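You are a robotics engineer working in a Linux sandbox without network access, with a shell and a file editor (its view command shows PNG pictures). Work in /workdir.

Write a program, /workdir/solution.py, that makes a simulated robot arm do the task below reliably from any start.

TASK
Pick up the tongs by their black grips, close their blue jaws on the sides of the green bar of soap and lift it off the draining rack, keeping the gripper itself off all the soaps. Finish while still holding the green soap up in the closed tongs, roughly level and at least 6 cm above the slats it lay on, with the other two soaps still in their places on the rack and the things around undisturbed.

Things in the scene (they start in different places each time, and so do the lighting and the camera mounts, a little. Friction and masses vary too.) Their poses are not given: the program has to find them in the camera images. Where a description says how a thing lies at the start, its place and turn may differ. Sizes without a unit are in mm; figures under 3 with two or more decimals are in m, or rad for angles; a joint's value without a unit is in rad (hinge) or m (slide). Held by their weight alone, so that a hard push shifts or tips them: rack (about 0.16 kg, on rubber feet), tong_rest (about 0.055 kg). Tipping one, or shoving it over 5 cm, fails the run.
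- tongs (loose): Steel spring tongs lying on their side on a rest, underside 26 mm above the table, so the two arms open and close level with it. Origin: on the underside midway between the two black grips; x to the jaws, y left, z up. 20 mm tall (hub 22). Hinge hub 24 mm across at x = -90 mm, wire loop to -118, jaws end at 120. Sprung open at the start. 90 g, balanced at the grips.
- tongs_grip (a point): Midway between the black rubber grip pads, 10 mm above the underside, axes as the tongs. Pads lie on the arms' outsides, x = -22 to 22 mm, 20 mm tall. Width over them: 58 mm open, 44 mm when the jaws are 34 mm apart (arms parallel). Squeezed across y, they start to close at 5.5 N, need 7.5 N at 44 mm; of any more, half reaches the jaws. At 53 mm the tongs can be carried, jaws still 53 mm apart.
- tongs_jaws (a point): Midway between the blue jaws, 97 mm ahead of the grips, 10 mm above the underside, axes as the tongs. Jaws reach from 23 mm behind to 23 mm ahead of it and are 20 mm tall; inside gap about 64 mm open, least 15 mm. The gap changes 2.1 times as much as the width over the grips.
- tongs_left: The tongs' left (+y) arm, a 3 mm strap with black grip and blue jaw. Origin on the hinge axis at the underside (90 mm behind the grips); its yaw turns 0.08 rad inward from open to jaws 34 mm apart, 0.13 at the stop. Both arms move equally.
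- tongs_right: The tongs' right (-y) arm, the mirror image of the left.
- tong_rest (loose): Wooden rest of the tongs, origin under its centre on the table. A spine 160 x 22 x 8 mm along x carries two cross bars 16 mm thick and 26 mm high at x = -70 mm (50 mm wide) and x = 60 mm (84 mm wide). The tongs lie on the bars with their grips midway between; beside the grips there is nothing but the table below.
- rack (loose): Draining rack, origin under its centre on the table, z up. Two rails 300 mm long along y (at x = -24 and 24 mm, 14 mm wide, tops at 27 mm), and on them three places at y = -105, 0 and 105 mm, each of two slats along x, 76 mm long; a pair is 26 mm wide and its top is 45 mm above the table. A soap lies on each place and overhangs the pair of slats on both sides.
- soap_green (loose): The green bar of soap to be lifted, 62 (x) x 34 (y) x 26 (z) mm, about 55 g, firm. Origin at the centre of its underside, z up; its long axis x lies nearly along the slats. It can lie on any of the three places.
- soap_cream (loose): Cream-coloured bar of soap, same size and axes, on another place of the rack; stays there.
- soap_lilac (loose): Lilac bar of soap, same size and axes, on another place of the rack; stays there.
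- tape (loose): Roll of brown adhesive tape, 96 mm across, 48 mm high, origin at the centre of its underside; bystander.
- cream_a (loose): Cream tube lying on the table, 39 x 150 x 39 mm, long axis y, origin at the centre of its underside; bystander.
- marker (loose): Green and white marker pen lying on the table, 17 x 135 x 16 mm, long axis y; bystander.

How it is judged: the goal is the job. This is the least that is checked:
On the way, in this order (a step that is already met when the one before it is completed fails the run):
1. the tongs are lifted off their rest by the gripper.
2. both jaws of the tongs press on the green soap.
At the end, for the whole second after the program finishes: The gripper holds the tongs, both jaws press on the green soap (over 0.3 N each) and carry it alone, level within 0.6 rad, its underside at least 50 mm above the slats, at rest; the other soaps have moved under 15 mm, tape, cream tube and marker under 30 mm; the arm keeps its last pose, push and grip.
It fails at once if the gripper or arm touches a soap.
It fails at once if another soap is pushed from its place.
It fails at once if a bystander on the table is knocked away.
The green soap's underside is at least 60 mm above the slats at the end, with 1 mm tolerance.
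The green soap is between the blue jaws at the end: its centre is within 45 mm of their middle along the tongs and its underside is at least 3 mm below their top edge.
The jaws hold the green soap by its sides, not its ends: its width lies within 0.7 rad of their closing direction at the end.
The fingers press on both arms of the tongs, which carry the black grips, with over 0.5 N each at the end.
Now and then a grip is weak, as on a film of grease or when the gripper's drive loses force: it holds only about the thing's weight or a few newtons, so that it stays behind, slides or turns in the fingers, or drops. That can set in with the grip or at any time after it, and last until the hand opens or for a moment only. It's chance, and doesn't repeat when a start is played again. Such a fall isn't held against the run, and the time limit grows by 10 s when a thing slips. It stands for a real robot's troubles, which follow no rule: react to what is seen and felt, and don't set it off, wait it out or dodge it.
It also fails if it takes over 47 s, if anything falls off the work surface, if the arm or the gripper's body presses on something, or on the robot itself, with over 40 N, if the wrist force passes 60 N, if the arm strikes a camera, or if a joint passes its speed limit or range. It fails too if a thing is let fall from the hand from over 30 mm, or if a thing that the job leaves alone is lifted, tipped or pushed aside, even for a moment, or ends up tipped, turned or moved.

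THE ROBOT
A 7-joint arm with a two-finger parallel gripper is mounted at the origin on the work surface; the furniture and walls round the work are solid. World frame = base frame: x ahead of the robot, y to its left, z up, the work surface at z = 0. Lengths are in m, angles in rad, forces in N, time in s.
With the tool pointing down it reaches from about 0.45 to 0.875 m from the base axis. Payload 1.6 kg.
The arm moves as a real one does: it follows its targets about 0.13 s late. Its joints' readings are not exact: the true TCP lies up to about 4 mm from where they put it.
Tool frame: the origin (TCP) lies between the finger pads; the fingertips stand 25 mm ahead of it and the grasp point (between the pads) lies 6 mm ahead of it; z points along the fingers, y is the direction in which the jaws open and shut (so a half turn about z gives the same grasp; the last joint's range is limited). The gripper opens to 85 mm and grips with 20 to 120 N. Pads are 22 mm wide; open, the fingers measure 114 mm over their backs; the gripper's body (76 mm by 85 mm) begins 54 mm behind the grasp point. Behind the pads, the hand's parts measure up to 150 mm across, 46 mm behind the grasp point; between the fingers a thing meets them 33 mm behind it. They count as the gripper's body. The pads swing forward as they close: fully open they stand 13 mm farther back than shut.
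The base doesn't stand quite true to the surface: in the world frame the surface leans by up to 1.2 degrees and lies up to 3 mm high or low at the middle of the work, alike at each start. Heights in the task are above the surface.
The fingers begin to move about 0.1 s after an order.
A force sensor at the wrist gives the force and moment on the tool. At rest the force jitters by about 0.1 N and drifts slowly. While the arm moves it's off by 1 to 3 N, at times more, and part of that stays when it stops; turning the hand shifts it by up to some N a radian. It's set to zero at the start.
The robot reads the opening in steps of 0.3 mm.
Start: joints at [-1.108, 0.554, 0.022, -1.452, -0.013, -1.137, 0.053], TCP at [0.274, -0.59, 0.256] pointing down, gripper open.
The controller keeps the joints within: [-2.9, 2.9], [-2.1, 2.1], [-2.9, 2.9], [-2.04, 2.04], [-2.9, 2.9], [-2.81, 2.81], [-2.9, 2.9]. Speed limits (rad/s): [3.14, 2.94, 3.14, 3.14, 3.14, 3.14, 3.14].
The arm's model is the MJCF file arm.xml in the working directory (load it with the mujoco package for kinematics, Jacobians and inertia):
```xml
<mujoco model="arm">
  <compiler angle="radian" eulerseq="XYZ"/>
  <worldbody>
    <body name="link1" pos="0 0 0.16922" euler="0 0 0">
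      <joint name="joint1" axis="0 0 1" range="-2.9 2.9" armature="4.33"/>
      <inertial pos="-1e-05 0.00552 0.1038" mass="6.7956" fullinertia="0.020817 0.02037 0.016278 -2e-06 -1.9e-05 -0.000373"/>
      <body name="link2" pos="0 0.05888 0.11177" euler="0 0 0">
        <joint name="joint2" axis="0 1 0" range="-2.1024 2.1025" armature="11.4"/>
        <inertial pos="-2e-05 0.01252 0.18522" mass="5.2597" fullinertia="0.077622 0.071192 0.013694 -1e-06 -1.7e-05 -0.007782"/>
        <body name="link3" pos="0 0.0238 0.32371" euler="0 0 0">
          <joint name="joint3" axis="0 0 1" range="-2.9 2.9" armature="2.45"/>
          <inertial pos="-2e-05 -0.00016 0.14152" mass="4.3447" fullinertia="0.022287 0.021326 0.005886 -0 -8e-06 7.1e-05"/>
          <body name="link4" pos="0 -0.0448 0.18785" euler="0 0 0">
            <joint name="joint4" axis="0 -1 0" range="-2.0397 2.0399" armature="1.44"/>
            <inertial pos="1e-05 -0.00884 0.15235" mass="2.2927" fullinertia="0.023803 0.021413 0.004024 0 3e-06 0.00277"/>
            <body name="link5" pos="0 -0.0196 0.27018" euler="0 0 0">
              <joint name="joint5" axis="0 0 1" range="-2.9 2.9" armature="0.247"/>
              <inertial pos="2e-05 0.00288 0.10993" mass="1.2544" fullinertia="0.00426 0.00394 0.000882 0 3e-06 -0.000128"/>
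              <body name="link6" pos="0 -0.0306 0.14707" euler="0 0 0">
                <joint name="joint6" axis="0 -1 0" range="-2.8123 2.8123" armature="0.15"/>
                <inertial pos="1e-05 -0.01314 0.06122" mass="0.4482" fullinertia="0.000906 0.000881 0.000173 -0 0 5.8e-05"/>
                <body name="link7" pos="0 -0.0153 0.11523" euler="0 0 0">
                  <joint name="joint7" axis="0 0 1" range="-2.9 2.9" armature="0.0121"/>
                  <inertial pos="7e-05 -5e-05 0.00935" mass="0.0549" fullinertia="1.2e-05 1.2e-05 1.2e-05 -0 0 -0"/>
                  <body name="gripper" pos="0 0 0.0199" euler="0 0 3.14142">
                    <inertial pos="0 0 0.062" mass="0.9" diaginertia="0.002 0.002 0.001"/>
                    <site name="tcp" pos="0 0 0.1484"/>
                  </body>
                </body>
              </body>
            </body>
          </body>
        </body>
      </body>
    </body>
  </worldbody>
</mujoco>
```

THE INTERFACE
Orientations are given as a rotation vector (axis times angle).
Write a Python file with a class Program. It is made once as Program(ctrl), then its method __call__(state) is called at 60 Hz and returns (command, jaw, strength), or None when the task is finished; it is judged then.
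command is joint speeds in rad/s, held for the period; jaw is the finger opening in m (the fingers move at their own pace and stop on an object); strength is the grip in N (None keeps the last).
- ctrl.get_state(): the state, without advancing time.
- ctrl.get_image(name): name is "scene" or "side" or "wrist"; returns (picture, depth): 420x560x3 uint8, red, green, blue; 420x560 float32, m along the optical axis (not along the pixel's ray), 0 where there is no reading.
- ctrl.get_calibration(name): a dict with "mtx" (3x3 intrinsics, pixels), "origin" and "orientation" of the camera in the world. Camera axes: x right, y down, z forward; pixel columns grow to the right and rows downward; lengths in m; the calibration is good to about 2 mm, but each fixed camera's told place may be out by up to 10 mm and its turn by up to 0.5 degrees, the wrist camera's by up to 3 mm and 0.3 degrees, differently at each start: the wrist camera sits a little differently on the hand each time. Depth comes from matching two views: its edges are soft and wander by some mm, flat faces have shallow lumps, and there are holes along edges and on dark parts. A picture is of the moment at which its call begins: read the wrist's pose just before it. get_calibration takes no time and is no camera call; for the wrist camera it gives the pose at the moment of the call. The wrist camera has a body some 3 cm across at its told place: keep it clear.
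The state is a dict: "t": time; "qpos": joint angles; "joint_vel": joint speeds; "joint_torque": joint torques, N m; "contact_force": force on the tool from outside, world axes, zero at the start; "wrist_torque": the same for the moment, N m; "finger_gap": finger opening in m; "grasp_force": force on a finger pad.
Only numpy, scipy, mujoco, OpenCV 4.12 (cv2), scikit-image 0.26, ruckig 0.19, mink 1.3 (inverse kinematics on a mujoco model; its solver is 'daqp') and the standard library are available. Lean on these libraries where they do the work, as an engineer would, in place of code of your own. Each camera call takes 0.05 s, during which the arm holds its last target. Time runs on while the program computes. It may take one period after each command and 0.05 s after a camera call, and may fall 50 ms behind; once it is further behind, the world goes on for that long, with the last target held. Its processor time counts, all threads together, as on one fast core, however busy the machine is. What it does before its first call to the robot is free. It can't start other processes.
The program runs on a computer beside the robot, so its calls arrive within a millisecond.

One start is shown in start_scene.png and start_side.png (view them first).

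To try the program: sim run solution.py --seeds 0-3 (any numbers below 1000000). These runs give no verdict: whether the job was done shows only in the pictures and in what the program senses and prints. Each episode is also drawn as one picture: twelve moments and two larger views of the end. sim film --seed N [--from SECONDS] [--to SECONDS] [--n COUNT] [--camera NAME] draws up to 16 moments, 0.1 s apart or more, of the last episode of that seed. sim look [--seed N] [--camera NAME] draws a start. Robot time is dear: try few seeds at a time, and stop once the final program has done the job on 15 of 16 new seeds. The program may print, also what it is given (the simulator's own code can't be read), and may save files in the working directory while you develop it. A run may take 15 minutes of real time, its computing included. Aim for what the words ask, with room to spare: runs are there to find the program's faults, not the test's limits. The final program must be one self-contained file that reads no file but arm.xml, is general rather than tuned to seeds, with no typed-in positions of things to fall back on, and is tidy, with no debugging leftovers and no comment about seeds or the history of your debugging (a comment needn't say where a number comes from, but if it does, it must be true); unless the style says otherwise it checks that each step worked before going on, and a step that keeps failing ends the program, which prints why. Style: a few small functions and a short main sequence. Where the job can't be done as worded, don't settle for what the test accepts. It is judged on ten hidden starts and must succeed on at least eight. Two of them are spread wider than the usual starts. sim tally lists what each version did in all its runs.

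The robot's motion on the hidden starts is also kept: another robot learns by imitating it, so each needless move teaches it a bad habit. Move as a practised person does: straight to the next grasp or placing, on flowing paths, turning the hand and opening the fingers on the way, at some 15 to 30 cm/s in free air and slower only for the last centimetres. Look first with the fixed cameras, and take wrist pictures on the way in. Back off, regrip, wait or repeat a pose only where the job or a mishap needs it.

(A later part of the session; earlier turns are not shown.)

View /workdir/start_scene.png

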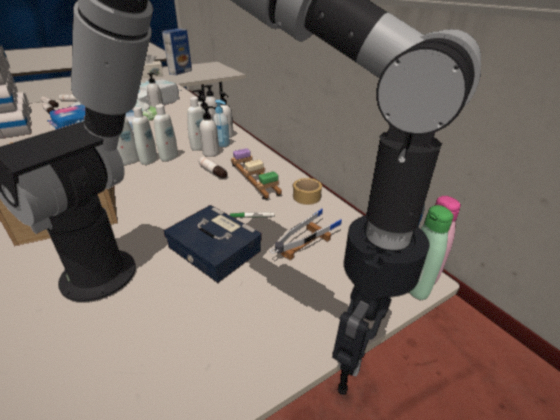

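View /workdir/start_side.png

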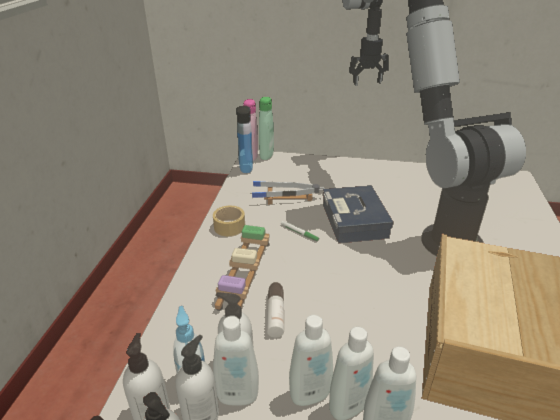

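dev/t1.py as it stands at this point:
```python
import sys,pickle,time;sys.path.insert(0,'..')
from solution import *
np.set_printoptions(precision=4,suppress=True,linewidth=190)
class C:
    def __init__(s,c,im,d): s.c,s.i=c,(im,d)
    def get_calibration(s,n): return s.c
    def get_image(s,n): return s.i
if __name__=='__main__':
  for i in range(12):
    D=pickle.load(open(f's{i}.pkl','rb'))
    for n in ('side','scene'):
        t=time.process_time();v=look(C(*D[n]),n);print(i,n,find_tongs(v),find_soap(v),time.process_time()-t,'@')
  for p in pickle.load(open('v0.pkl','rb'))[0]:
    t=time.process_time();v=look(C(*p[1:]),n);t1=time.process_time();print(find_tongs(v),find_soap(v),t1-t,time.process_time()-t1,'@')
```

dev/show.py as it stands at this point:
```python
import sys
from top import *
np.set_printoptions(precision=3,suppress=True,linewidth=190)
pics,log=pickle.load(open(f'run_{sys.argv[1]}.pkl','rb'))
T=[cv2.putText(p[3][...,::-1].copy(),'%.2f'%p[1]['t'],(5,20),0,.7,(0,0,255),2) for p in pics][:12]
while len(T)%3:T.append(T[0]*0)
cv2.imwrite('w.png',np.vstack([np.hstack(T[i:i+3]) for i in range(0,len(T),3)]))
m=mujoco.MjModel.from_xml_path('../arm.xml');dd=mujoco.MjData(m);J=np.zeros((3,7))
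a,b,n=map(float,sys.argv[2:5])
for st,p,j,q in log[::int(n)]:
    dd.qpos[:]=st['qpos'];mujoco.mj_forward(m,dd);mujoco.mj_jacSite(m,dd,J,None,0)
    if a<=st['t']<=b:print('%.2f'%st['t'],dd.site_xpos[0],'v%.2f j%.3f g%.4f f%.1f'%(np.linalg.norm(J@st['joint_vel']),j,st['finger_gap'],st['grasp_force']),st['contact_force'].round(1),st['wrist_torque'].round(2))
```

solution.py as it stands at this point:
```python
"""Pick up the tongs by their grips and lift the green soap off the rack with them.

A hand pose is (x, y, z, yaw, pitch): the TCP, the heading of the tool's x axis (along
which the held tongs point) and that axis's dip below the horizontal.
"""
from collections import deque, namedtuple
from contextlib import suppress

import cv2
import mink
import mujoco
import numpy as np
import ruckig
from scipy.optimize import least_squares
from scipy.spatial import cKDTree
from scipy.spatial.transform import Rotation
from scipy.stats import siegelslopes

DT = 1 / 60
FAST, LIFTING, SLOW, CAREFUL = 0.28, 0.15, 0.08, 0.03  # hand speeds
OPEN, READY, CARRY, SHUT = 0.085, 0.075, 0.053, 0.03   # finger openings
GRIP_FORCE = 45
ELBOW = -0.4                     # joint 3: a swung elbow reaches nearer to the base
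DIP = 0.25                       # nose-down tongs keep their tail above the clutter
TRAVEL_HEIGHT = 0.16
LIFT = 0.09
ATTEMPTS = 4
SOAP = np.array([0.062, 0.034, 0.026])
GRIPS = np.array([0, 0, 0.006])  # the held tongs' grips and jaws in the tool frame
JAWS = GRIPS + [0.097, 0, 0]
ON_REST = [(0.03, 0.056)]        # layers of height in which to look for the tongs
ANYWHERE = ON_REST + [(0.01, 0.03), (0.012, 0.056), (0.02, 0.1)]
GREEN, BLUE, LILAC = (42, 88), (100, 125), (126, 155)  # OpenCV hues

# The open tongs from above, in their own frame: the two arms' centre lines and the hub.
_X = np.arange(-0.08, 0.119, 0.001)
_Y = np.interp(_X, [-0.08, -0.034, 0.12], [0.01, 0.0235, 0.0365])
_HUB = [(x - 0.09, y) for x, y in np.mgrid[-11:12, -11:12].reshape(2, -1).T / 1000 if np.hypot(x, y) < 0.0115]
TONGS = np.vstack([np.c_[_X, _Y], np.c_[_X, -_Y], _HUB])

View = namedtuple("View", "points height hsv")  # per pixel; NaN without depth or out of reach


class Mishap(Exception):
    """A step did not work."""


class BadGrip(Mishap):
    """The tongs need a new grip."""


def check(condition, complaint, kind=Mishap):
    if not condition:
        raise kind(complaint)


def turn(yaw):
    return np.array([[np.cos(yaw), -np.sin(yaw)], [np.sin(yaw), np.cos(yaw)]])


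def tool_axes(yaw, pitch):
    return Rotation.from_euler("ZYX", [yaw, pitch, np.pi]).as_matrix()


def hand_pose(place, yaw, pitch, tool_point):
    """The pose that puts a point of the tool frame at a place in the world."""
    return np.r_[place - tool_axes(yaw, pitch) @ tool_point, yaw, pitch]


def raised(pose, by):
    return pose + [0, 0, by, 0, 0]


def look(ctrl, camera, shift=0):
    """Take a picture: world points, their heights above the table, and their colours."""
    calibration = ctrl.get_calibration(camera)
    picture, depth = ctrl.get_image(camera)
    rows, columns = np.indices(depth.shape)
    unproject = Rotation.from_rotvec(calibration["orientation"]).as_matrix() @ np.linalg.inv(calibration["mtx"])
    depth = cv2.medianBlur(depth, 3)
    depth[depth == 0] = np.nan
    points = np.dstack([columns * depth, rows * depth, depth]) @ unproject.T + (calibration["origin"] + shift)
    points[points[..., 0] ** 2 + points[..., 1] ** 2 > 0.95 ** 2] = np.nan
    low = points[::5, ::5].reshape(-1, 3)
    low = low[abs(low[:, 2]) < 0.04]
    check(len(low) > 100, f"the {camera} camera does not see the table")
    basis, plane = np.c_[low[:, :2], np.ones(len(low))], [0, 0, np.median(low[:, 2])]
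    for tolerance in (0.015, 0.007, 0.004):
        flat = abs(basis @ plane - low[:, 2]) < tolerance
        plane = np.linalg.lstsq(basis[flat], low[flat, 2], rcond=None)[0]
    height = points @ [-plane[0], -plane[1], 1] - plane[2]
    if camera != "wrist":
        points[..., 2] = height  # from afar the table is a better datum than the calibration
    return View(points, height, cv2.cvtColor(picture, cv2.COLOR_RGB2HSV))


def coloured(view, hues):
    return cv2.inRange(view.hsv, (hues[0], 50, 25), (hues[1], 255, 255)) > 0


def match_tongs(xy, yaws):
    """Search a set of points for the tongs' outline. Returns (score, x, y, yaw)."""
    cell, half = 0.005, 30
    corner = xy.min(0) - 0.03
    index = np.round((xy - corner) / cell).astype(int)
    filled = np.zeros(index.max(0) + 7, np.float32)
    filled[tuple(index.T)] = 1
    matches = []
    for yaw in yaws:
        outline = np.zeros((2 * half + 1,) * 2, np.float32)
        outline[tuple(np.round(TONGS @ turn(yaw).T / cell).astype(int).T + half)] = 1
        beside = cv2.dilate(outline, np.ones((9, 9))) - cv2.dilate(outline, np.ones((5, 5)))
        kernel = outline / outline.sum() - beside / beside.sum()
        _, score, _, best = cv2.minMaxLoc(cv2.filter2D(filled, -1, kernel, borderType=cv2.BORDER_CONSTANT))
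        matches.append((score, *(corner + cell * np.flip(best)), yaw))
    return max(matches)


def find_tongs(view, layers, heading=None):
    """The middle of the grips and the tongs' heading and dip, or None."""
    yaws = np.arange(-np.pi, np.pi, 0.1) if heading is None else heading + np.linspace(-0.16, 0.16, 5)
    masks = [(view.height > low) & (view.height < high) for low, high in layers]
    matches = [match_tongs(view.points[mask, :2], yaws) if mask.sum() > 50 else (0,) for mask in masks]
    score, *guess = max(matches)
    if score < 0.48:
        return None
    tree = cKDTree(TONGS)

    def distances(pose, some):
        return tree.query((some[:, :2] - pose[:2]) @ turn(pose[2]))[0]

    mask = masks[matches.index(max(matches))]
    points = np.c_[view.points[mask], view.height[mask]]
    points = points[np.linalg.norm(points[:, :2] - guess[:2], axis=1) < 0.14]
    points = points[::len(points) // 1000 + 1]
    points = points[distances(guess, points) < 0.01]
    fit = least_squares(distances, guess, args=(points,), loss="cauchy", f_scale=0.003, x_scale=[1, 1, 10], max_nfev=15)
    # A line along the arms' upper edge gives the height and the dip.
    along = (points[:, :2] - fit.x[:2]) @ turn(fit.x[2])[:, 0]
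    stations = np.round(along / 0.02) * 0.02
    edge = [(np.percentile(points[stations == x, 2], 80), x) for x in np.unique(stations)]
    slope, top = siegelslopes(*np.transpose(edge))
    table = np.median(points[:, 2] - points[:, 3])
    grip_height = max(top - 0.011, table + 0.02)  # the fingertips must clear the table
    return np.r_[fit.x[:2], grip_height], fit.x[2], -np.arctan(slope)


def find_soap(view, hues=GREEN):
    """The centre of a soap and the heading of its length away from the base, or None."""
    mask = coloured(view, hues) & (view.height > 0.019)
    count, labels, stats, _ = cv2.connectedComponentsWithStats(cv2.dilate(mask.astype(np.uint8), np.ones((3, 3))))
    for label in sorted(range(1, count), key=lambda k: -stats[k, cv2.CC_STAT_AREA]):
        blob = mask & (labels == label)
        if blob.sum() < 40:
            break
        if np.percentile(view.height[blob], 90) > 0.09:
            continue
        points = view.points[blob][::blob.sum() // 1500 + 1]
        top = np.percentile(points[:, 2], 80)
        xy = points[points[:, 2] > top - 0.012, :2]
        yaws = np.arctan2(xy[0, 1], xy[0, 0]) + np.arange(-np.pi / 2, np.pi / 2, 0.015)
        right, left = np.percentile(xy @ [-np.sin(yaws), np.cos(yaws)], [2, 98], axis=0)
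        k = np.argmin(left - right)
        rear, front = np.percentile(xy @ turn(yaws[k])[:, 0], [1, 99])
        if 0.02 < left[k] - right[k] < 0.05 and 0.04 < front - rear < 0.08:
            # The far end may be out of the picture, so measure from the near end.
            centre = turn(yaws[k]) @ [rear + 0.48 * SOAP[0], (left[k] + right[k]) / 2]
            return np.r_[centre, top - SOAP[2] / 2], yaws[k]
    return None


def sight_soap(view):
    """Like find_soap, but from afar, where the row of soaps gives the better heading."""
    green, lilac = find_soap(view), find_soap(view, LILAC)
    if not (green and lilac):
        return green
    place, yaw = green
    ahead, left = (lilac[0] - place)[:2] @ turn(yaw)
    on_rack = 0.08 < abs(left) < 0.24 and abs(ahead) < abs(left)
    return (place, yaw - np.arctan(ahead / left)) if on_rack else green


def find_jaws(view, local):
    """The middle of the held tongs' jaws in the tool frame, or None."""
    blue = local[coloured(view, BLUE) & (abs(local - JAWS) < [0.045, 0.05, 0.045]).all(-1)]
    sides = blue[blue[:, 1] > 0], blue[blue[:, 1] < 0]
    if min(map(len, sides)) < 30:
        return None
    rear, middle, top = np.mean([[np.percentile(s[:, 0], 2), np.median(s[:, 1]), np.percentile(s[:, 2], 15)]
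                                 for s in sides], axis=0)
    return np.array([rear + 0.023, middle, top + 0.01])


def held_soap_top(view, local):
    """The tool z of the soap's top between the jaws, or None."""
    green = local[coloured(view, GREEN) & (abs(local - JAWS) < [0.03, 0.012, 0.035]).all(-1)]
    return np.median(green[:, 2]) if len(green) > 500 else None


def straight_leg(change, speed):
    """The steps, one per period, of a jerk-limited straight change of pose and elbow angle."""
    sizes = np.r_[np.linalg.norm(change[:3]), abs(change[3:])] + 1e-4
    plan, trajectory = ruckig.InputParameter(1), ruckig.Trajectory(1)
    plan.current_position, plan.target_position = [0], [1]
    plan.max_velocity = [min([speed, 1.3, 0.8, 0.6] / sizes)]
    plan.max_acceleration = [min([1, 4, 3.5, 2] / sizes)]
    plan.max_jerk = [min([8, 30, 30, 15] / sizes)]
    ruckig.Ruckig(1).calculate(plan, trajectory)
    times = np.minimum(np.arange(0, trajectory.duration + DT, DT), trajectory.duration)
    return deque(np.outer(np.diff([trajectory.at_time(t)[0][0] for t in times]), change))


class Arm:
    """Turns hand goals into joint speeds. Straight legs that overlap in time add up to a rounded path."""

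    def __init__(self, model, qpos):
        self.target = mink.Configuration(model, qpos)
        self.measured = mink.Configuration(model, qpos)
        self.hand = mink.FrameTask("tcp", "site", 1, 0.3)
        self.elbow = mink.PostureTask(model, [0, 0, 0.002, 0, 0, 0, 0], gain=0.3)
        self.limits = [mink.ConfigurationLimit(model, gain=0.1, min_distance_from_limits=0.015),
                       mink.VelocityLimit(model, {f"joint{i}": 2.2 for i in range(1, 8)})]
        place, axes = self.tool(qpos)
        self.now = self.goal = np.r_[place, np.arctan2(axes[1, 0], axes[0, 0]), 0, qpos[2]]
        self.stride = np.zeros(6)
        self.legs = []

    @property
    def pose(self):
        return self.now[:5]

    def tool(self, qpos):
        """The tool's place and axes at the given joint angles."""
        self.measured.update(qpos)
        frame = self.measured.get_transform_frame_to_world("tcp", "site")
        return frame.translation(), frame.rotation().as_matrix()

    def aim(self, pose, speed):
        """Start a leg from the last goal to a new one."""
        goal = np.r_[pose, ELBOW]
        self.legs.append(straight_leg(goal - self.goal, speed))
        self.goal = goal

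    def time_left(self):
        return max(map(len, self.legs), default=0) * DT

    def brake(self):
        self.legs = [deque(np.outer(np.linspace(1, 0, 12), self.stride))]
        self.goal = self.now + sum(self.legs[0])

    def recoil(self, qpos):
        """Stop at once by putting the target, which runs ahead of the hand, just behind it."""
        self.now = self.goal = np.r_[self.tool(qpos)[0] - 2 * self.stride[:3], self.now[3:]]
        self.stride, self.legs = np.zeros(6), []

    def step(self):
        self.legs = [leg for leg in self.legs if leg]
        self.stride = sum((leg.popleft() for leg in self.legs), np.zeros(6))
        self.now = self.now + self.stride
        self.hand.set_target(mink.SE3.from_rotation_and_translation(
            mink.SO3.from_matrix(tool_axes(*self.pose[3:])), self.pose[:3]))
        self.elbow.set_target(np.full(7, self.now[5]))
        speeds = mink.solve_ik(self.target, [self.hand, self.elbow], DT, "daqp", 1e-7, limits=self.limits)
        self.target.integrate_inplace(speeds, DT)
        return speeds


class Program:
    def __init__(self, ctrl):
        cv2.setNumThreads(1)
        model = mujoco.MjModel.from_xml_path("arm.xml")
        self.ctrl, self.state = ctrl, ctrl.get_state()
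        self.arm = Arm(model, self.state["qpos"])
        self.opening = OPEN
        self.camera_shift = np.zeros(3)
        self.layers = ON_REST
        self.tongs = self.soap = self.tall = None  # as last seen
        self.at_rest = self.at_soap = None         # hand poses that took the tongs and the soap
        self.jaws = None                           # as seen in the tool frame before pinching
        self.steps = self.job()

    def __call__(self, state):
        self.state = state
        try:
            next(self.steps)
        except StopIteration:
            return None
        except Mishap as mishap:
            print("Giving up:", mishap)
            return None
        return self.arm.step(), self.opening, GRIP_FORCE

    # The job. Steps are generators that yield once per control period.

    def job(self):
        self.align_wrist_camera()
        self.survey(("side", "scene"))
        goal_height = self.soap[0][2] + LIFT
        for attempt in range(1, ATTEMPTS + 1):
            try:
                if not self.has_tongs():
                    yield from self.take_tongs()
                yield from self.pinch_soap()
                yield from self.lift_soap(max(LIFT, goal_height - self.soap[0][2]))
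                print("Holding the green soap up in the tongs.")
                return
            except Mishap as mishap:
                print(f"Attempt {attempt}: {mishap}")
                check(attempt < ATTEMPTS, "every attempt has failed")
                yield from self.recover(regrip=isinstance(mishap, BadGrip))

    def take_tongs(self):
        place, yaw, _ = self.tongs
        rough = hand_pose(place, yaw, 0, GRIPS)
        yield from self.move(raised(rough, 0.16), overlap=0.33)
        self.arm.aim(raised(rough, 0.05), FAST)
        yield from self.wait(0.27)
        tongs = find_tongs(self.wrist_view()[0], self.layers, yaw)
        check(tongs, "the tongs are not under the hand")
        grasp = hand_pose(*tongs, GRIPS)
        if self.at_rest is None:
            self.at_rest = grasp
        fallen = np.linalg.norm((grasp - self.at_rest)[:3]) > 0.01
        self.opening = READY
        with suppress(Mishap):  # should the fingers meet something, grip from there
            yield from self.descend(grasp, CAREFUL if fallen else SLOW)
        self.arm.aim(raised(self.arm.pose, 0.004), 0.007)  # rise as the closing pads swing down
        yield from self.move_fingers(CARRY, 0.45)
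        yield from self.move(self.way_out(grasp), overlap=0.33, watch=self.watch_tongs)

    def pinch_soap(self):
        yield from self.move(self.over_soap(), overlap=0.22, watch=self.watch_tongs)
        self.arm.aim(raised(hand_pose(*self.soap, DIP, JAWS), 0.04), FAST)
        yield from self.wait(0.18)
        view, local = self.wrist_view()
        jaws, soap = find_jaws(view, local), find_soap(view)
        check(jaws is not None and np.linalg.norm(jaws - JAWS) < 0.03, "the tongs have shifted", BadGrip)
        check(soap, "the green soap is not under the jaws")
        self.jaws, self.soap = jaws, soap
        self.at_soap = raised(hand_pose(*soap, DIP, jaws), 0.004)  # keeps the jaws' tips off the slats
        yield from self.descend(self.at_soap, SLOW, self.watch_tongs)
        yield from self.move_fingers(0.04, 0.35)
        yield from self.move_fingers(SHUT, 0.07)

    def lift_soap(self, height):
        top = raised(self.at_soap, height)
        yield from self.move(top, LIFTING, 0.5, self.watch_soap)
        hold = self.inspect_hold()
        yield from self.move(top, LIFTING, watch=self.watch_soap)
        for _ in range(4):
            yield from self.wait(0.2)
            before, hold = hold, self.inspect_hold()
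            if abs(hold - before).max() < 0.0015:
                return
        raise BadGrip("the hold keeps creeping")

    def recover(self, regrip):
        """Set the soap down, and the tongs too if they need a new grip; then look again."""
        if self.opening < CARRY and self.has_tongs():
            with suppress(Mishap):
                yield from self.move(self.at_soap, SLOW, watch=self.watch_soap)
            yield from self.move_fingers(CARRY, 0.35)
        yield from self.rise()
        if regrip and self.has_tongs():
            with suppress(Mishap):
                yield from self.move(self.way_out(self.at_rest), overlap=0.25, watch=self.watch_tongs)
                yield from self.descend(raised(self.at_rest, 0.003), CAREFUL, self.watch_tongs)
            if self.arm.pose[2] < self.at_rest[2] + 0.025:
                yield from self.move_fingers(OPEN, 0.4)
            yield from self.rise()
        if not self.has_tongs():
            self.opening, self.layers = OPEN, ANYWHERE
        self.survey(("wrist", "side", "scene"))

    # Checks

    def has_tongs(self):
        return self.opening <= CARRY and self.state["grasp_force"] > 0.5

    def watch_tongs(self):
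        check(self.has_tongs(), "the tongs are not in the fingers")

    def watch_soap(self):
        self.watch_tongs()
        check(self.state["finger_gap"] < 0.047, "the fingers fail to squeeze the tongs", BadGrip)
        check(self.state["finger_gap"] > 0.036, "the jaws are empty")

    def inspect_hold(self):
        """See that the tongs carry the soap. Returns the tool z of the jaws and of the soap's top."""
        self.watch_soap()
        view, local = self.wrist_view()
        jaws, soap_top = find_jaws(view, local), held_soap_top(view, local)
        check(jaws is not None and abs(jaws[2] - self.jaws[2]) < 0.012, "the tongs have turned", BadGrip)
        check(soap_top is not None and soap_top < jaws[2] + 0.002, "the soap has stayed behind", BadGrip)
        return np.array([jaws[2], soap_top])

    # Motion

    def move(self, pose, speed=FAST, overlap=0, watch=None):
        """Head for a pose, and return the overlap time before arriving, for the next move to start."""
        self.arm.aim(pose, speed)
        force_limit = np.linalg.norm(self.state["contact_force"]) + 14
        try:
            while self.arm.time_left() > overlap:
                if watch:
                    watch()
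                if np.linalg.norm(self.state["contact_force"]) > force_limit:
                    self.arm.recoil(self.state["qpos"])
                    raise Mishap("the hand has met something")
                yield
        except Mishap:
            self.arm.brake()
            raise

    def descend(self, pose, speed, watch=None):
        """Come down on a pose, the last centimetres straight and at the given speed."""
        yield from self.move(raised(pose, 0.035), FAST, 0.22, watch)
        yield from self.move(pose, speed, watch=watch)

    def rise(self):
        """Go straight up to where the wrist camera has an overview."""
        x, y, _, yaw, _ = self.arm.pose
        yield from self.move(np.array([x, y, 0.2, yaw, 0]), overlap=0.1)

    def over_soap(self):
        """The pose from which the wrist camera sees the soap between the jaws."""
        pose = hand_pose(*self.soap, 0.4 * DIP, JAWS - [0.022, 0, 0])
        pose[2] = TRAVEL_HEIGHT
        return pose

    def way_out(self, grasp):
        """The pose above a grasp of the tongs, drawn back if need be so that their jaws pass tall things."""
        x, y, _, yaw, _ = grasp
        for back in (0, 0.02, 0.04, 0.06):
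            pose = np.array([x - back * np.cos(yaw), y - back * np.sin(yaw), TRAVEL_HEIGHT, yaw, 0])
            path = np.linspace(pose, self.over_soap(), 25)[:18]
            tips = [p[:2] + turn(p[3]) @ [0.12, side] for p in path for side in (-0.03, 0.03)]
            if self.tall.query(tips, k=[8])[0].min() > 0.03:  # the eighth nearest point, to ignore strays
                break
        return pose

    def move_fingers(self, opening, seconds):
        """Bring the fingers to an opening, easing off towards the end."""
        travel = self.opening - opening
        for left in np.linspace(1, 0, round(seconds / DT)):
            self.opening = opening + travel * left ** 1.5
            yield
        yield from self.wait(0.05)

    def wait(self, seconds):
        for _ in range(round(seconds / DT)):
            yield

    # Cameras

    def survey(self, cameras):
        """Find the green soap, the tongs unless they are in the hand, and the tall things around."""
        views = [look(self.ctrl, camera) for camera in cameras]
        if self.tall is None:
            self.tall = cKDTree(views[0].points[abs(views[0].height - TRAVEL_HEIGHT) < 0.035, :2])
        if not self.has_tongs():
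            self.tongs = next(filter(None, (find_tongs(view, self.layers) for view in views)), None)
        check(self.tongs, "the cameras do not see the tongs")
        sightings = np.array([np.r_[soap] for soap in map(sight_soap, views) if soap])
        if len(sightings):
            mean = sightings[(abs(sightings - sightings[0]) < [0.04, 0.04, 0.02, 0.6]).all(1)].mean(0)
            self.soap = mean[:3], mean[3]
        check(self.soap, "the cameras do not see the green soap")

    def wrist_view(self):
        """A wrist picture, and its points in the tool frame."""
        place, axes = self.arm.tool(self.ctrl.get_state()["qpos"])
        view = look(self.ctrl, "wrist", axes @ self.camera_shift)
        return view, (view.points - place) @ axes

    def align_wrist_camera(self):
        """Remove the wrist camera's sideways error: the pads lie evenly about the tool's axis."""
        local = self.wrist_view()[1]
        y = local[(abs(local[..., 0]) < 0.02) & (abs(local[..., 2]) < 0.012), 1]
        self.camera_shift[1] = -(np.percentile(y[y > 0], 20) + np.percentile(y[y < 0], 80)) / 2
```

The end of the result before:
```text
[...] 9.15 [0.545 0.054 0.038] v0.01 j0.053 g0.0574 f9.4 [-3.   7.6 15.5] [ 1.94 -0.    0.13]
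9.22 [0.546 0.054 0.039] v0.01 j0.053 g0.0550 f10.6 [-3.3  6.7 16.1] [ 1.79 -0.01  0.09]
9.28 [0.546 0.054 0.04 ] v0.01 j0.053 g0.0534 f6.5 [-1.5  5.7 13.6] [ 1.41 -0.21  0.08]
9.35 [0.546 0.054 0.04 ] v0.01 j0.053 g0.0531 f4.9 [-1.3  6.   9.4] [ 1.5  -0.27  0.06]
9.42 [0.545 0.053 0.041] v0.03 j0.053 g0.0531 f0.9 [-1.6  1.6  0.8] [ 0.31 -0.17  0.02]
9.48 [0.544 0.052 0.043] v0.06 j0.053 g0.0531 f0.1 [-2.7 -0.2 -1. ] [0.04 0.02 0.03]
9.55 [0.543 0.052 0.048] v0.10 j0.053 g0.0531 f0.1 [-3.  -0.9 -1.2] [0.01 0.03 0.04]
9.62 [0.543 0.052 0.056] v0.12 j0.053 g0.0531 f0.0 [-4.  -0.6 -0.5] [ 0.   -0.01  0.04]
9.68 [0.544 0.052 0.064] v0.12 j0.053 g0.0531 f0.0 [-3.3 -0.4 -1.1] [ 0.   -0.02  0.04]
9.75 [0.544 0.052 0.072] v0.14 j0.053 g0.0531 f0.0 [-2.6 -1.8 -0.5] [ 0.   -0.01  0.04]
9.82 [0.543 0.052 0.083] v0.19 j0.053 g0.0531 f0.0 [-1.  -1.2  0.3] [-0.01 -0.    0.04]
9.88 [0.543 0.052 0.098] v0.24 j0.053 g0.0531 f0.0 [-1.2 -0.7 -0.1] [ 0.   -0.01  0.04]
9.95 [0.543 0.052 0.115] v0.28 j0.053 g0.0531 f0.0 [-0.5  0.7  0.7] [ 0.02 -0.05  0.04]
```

```bash
cd /workdir; sed -i 's/DIP, jaws), 0.004)/DIP, jaws), 0.005)/' solution.py
cat solution.py > dev/surv.py; cat >> dev/surv.py <<'E'
_m=match_tongs;SC=[]
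def match_tongs(*a):
    r=_m(*a);SC.append(r[0]);return r
_s=sight_soap;N=[]
def sight_soap(v):
    r=_s(v);N.append(r is not None);return r
def job(self):
    self.align_wrist_camera();self.survey(("side","scene"))
    print('R',*np.round(np.r_[np.r_[self.tongs],np.r_[self.soap],SC[0],len(SC),sum(N),self.camera_shift[1]],4))
    return
    yield
Program.job=job
E
sim run dev/surv.py --seeds 100-159 > dev/sv.txt; grep -c ' R ' dev/sv.txt; grep -i -B3 -e giving -e error dev/sv.txt; cd dev; python - <<'E'
from t1 import *
A=np.array([l.split()[1:] for l in open('sv.txt') if l.strip().startswith('R ')],float)
print(A.min(0),A.max(0),np.sort(A[:,9])[:8],np.sort(np.hypot(A[:,0],A[:,1]))[[0,1,-1]],np.sort(np.hypot(A[:,5],A[:,6]))[[0,1,-1]],(A[:,11]<2).sum(),sep='\n')
D=pickle.load(open('s4.pkl','rb'));q0=D['state']['qpos'];m=mujoco.MjModel.from_xml_path('../arm.xml')
v=look(C(*D['side']),'side');tall=cKDTree(v.points[abs(v.height-.16)<.035,:2])
X=[[.36,-.27,.036,-.8,0,.47,0,.058,0],[.36,-.33,.036,.9,0,.45,.38,.058,-.4],[.43,-.1,.036,1.2,0,.45,.15,.058,.4],[.52,-.36,.036,0,0,.68,0,.058,0]]
for i,a in enumerate(list(A)+X):
    a=np.array(a);arm=Arm(m,q0);P=Program.__new__(Program);P.soap=(a[5:8],a[8]);P.tall=tall
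    g=hand_pose(np.r_[a[:2],.036],a[3],0,GRIPS);s=raised(hand_pose(*P.soap,DIP,JAWS),.005);E=[];V=0
    for p,o in ((raised(g,.16),.33),(g,0),(P.way_out(g),.33),(P.over_soap(),.22),(s,0),(raised(s,.09),0)):
        arm.aim(p,FAST);e=0
        while arm.time_left()>o: V=max(V,abs(arm.step()).max());e=max(e,np.linalg.norm(arm.hand.compute_error(arm.target)*[1,1,1,.1,.1,.1]))
        E.append(e)
    b=np.linalg.norm((P.way_out(g)-g)[:2])
    if max(E)>.001 or V>1.5 or b>0 or i>=len(A):print(i,a[[0,1,3,5,6,8]],np.array(E),round(V,2),round(b,2))
E
```

```text
60
[ 0.3931 -0.3835  0.027  -0.572  -0.0278  0.4657 -0.0987  0.0553 -0.2469  0.6196  1.      1.     -0.0025]
[ 0.6496 -0.1309  0.0313  0.7808  0.0549  0.6937  0.3757  0.059   0.2146  0.8062  1.      2.      0.0035]
[0.6196 0.6292 0.642  0.6429 0.645  0.6485 0.6589 0.6591]
[0.4859 0.4904 0.6857]
[0.4817 0.5029 0.712 ]
1
12 [ 0.5641 -0.2436  0.0575  0.5564  0.1724 -0.2157] [0. 0. 0. 0. 0. 0.] 0.69 0.04
27 [ 0.5546 -0.2073 -0.268   0.6242  0.0857  0.1817] [0. 0. 0. 0. 0. 0.] 0.66 0.02
36 [ 0.5127 -0.3308  0.2667  0.6567  0.1736 -0.0654] [0. 0. 0. 0. 0. 0.] 0.85 0.02
60 [ 0.36 -0.27 -0.8   0.47  0.    0.  ] [0. 0. 0. 0. 0. 0.] 1.17 0.0
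61 [ 0.36 -0.33  0.9   0.45  0.38 -0.4 ] [0.     0.     0.     0.0001 0.     0.    ] 2.18 0.0
62 [ 0.43 -0.1   1.2   0.45  0.15  0.4 ] [0.     0.0001 0.0001 0.0001 0.     0.    ] 1.94 0.0
63 [ 0.52 -0.36  0.    0.68  0.    0.  ] [0. 0. 0. 0. 0. 0.] 0.71 0.06
```

```bash
cd /workdir; sim run solution.py --seeds 200-215 > dev/final.txt; grep -v -e drawn -e printed dev/final.txt | sed 's/(forces smoothed.*limit)//' | tr -d '\n' | sed 's/seed/\nseed/g'; python - <<'E'
import re,cv2,numpy as np
T=[cv2.putText(cv2.resize(cv2.imread(f)[675:],None,fx=.55,fy=.55),n,(200,20),0,.7,(0,0,255),2) for n,f in re.findall(r'seed (\d+) drawn, picture: (\S+)',open('dev/final.txt').read())]
print(len(T))
while len(T)%3:T.append(T[0]*0)
cv2.imwrite('dev/w.png',np.vstack([np.hstack(T[i:i+3]) for i in range(0,len(T),3)]))
E
```

View /workdir/dev/w.png

```text

seed 200: ran (10.32 s, 0.23 s of it while the program computed)  peaks : {'wrist_N': 2.26, 'joint_speed': 0.21}    Holding the green soap up in the tongs.
seed 201: ran (10.33 s, 0.27 s of it while the program computed)  peaks : {'wrist_N': 2.21, 'joint_speed': 0.22}    Holding the green soap up in the tongs.
seed 202: ran (9.92 s, 0.26 s of it while the program computed)  peaks : {'wrist_N': 2.3, 'joint_speed': 0.22}    Holding the green soap up in the tongs.
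seed 203: ran (9.92 s, 0.33 s of it while the program computed)  peaks : {'wrist_N': 2.36, 'joint_speed': 0.22}    Holding the green soap up in the tongs.
seed 204: ran (10.37 s, 0.22 s of it while the program computed)  peaks : {'wrist_N': 2.44, 'joint_speed': 0.22}    Holding the green soap up in the tongs.
seed 205: ran (9.67 s, 0.11 s of it while the program computed)  peaks : {'wrist_N': 2.2, 'joint_speed': 0.27}    Holding the green soap up in the tongs.
seed 206: ran (10.43 s, 0.18 s of it while the program computed)  peaks : {'wrist_N': 2.42, 'joint_speed': 0.21}    Holding the green soap up in the tongs.
seed 207: ran (10.35 s, 0.42 s of it while the program computed)  peaks : {'wrist_N': 2.38, 'joint_speed': 0.21}    Holding the green soap up in the tongs.
seed 208: ran (9.77 s, 0.18 s of it while the program computed)  peaks : {'wrist_N': 2.43, 'joint_speed': 0.21}    Holding the green soap up in the tongs.
seed 209: ran (10.3 s, 0.3 s of it while the program computed)  peaks : {'wrist_N': 2.45, 'joint_speed': 0.24}    Holding the green soap up in the tongs.
seed 210: ran (9.26 s, 0.33 s of it while the program computed)  peaks : {'wrist_N': 2.22, 'joint_speed': 0.31}    Holding the green soap up in the tongs.
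seed 211: ran (10.97 s, 0.48 s of it while the program computed)  peaks : {'wrist_N': 2.27, 'joint_speed': 0.21}    Holding the green soap up in the tongs.
seed 212: ran (9.57 s, 0.41 s of it while the program computed)  peaks : {'wrist_N': 2.42, 'joint_speed': 0.24}    Holding the green soap up in the tongs.
seed 213: ran (9.64 s, 0.07 s of it while the program computed)  peaks : {'wrist_N': 2.3, 'joint_speed': 0.23}    Holding the green soap up in the tongs.
seed 214: ran (10.34 s, 0.14 s of it while the program computed)  peaks : {'wrist_N': 2.5, 'joint_speed': 0.23}    Holding the green soap up in the tongs.
seed 215: ran (9.62 s, 0.28 s of it while the program computed)  peaks : {'wrist_N': 2.29, 'joint_speed': 0.21}    Holding the green soap up in the tongs.16 run16
```

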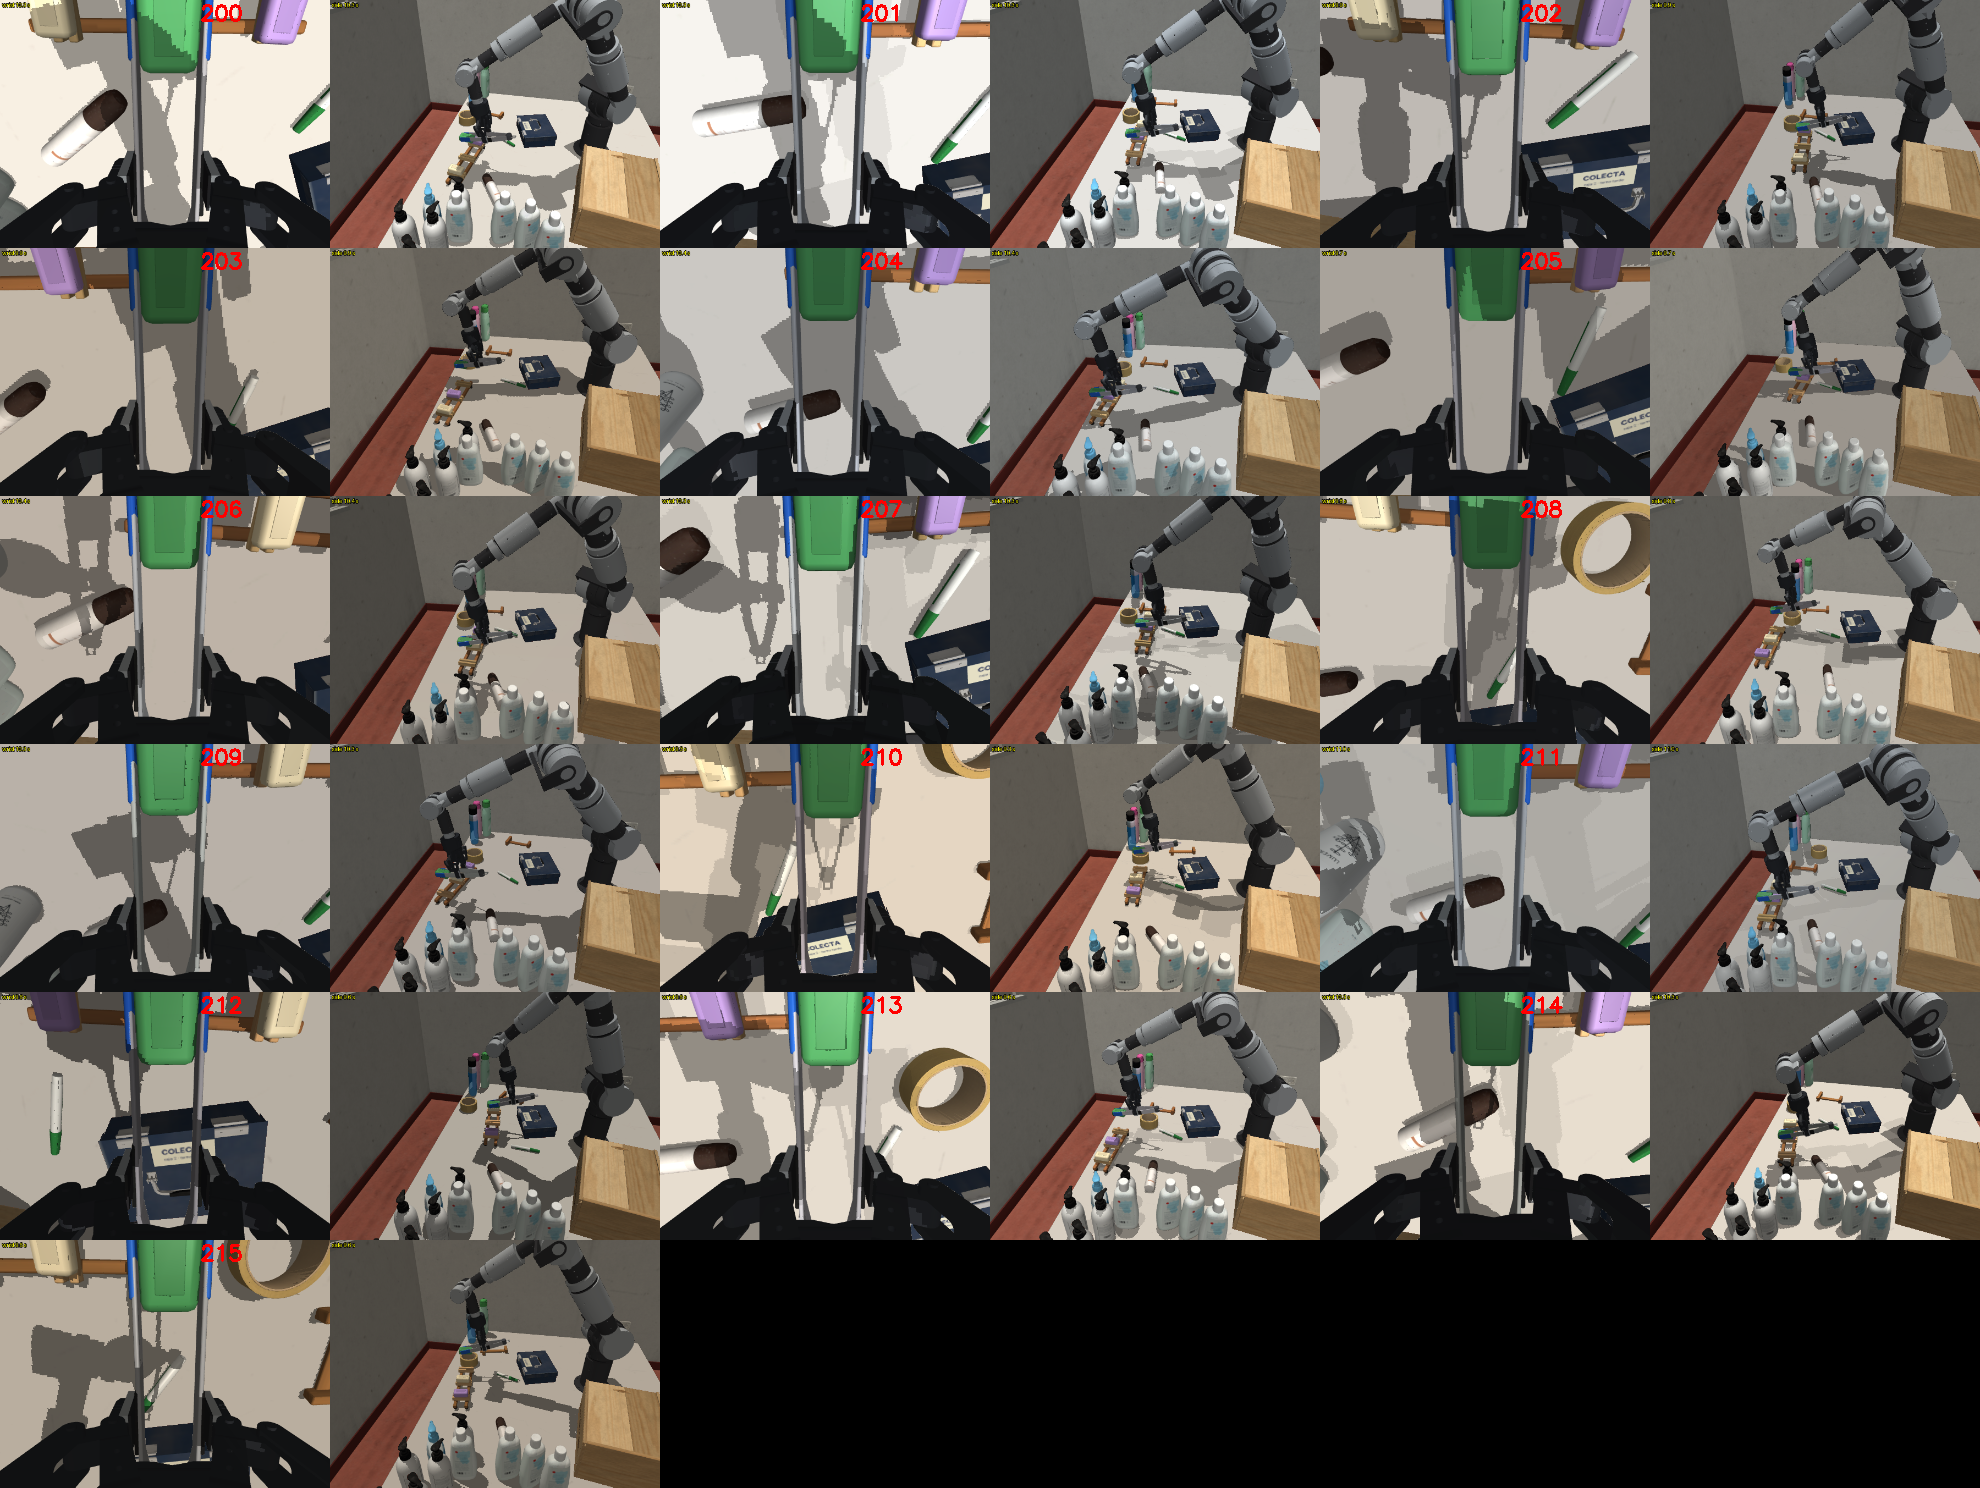

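```bash
cd /workdir; sim tally | cut -c1-220 | tail -40; grep -n -i -e seed -e pickle -e 'open(' -e 'print(' solution.py; wc -l solution.py
```

```text
versions 1-6: 44 runs
version 7, dev/traced.py: 1 runs, on seeds 14; peak wrist force 2 N, highest fall 0 mm, largest shift of a thing to be left alone 0 mm
version 8, dev/traced.py: 3 runs, on seeds 15-17; peak wrist force 61 N, highest fall 72 mm, largest shift of a thing to be left alone 160 mm
version 9, dev/traced.py: 2 runs, on seeds 18-19; peak wrist force 4 N, highest fall 35 mm, largest shift of a thing to be left alone 0 mm
version 10, dev/traced.py: 1 runs, on seeds 20; peak wrist force 3 N, highest fall 0 mm, largest shift of a thing to be left alone 0 mm
version 11, dev/traced.py: 2 runs, on seeds 18-19; peak wrist force 2 N, highest fall 0 mm, largest shift of a thing to be left alone 0 mm
version 12, dev/traced.py: 2 runs, on seeds 18-19; peak wrist force 2 N, highest fall 0 mm, largest shift of a thing to be left alone 0 mm
version 13, dev/traced.py: 1 runs, on seeds 14; peak wrist force 2 N, highest fall 0 mm, largest shift of a thing to be left alone 0 mm
version 14, dev/traced.py: 3 runs, on seeds 15-17; peak wrist force 24 N, highest fall 79 mm, largest shift of a thing to be left alone 67 mm
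version 15, dev/traced.py: 1 runs, on seeds 18; peak wrist force 2 N, highest fall 31 mm, largest shift of a thing to be left alone 0 mm
version 16, dev/traced.py: 1 runs, on seeds 20; peak wrist force 2 N, highest fall 0 mm, largest shift of a thing to be left alone 0 mm
version 17, dev/surv.py: 60 runs, on seeds 100-159; peak wrist force 0 N, highest fall 0 mm, largest shift of a thing to be left alone 0 mm
version 18, solution.py as it stands: 16 runs, on seeds 200-215; peak wrist force 2 N, highest fall 0 mm, largest shift of a thing to be left alone 0 mm
289:            print("Giving up:", mishap)
305:                print("Holding the green soap up in the tongs.")
308:                print(f"Attempt {attempt}: {mishap}")
480 solution.py
```

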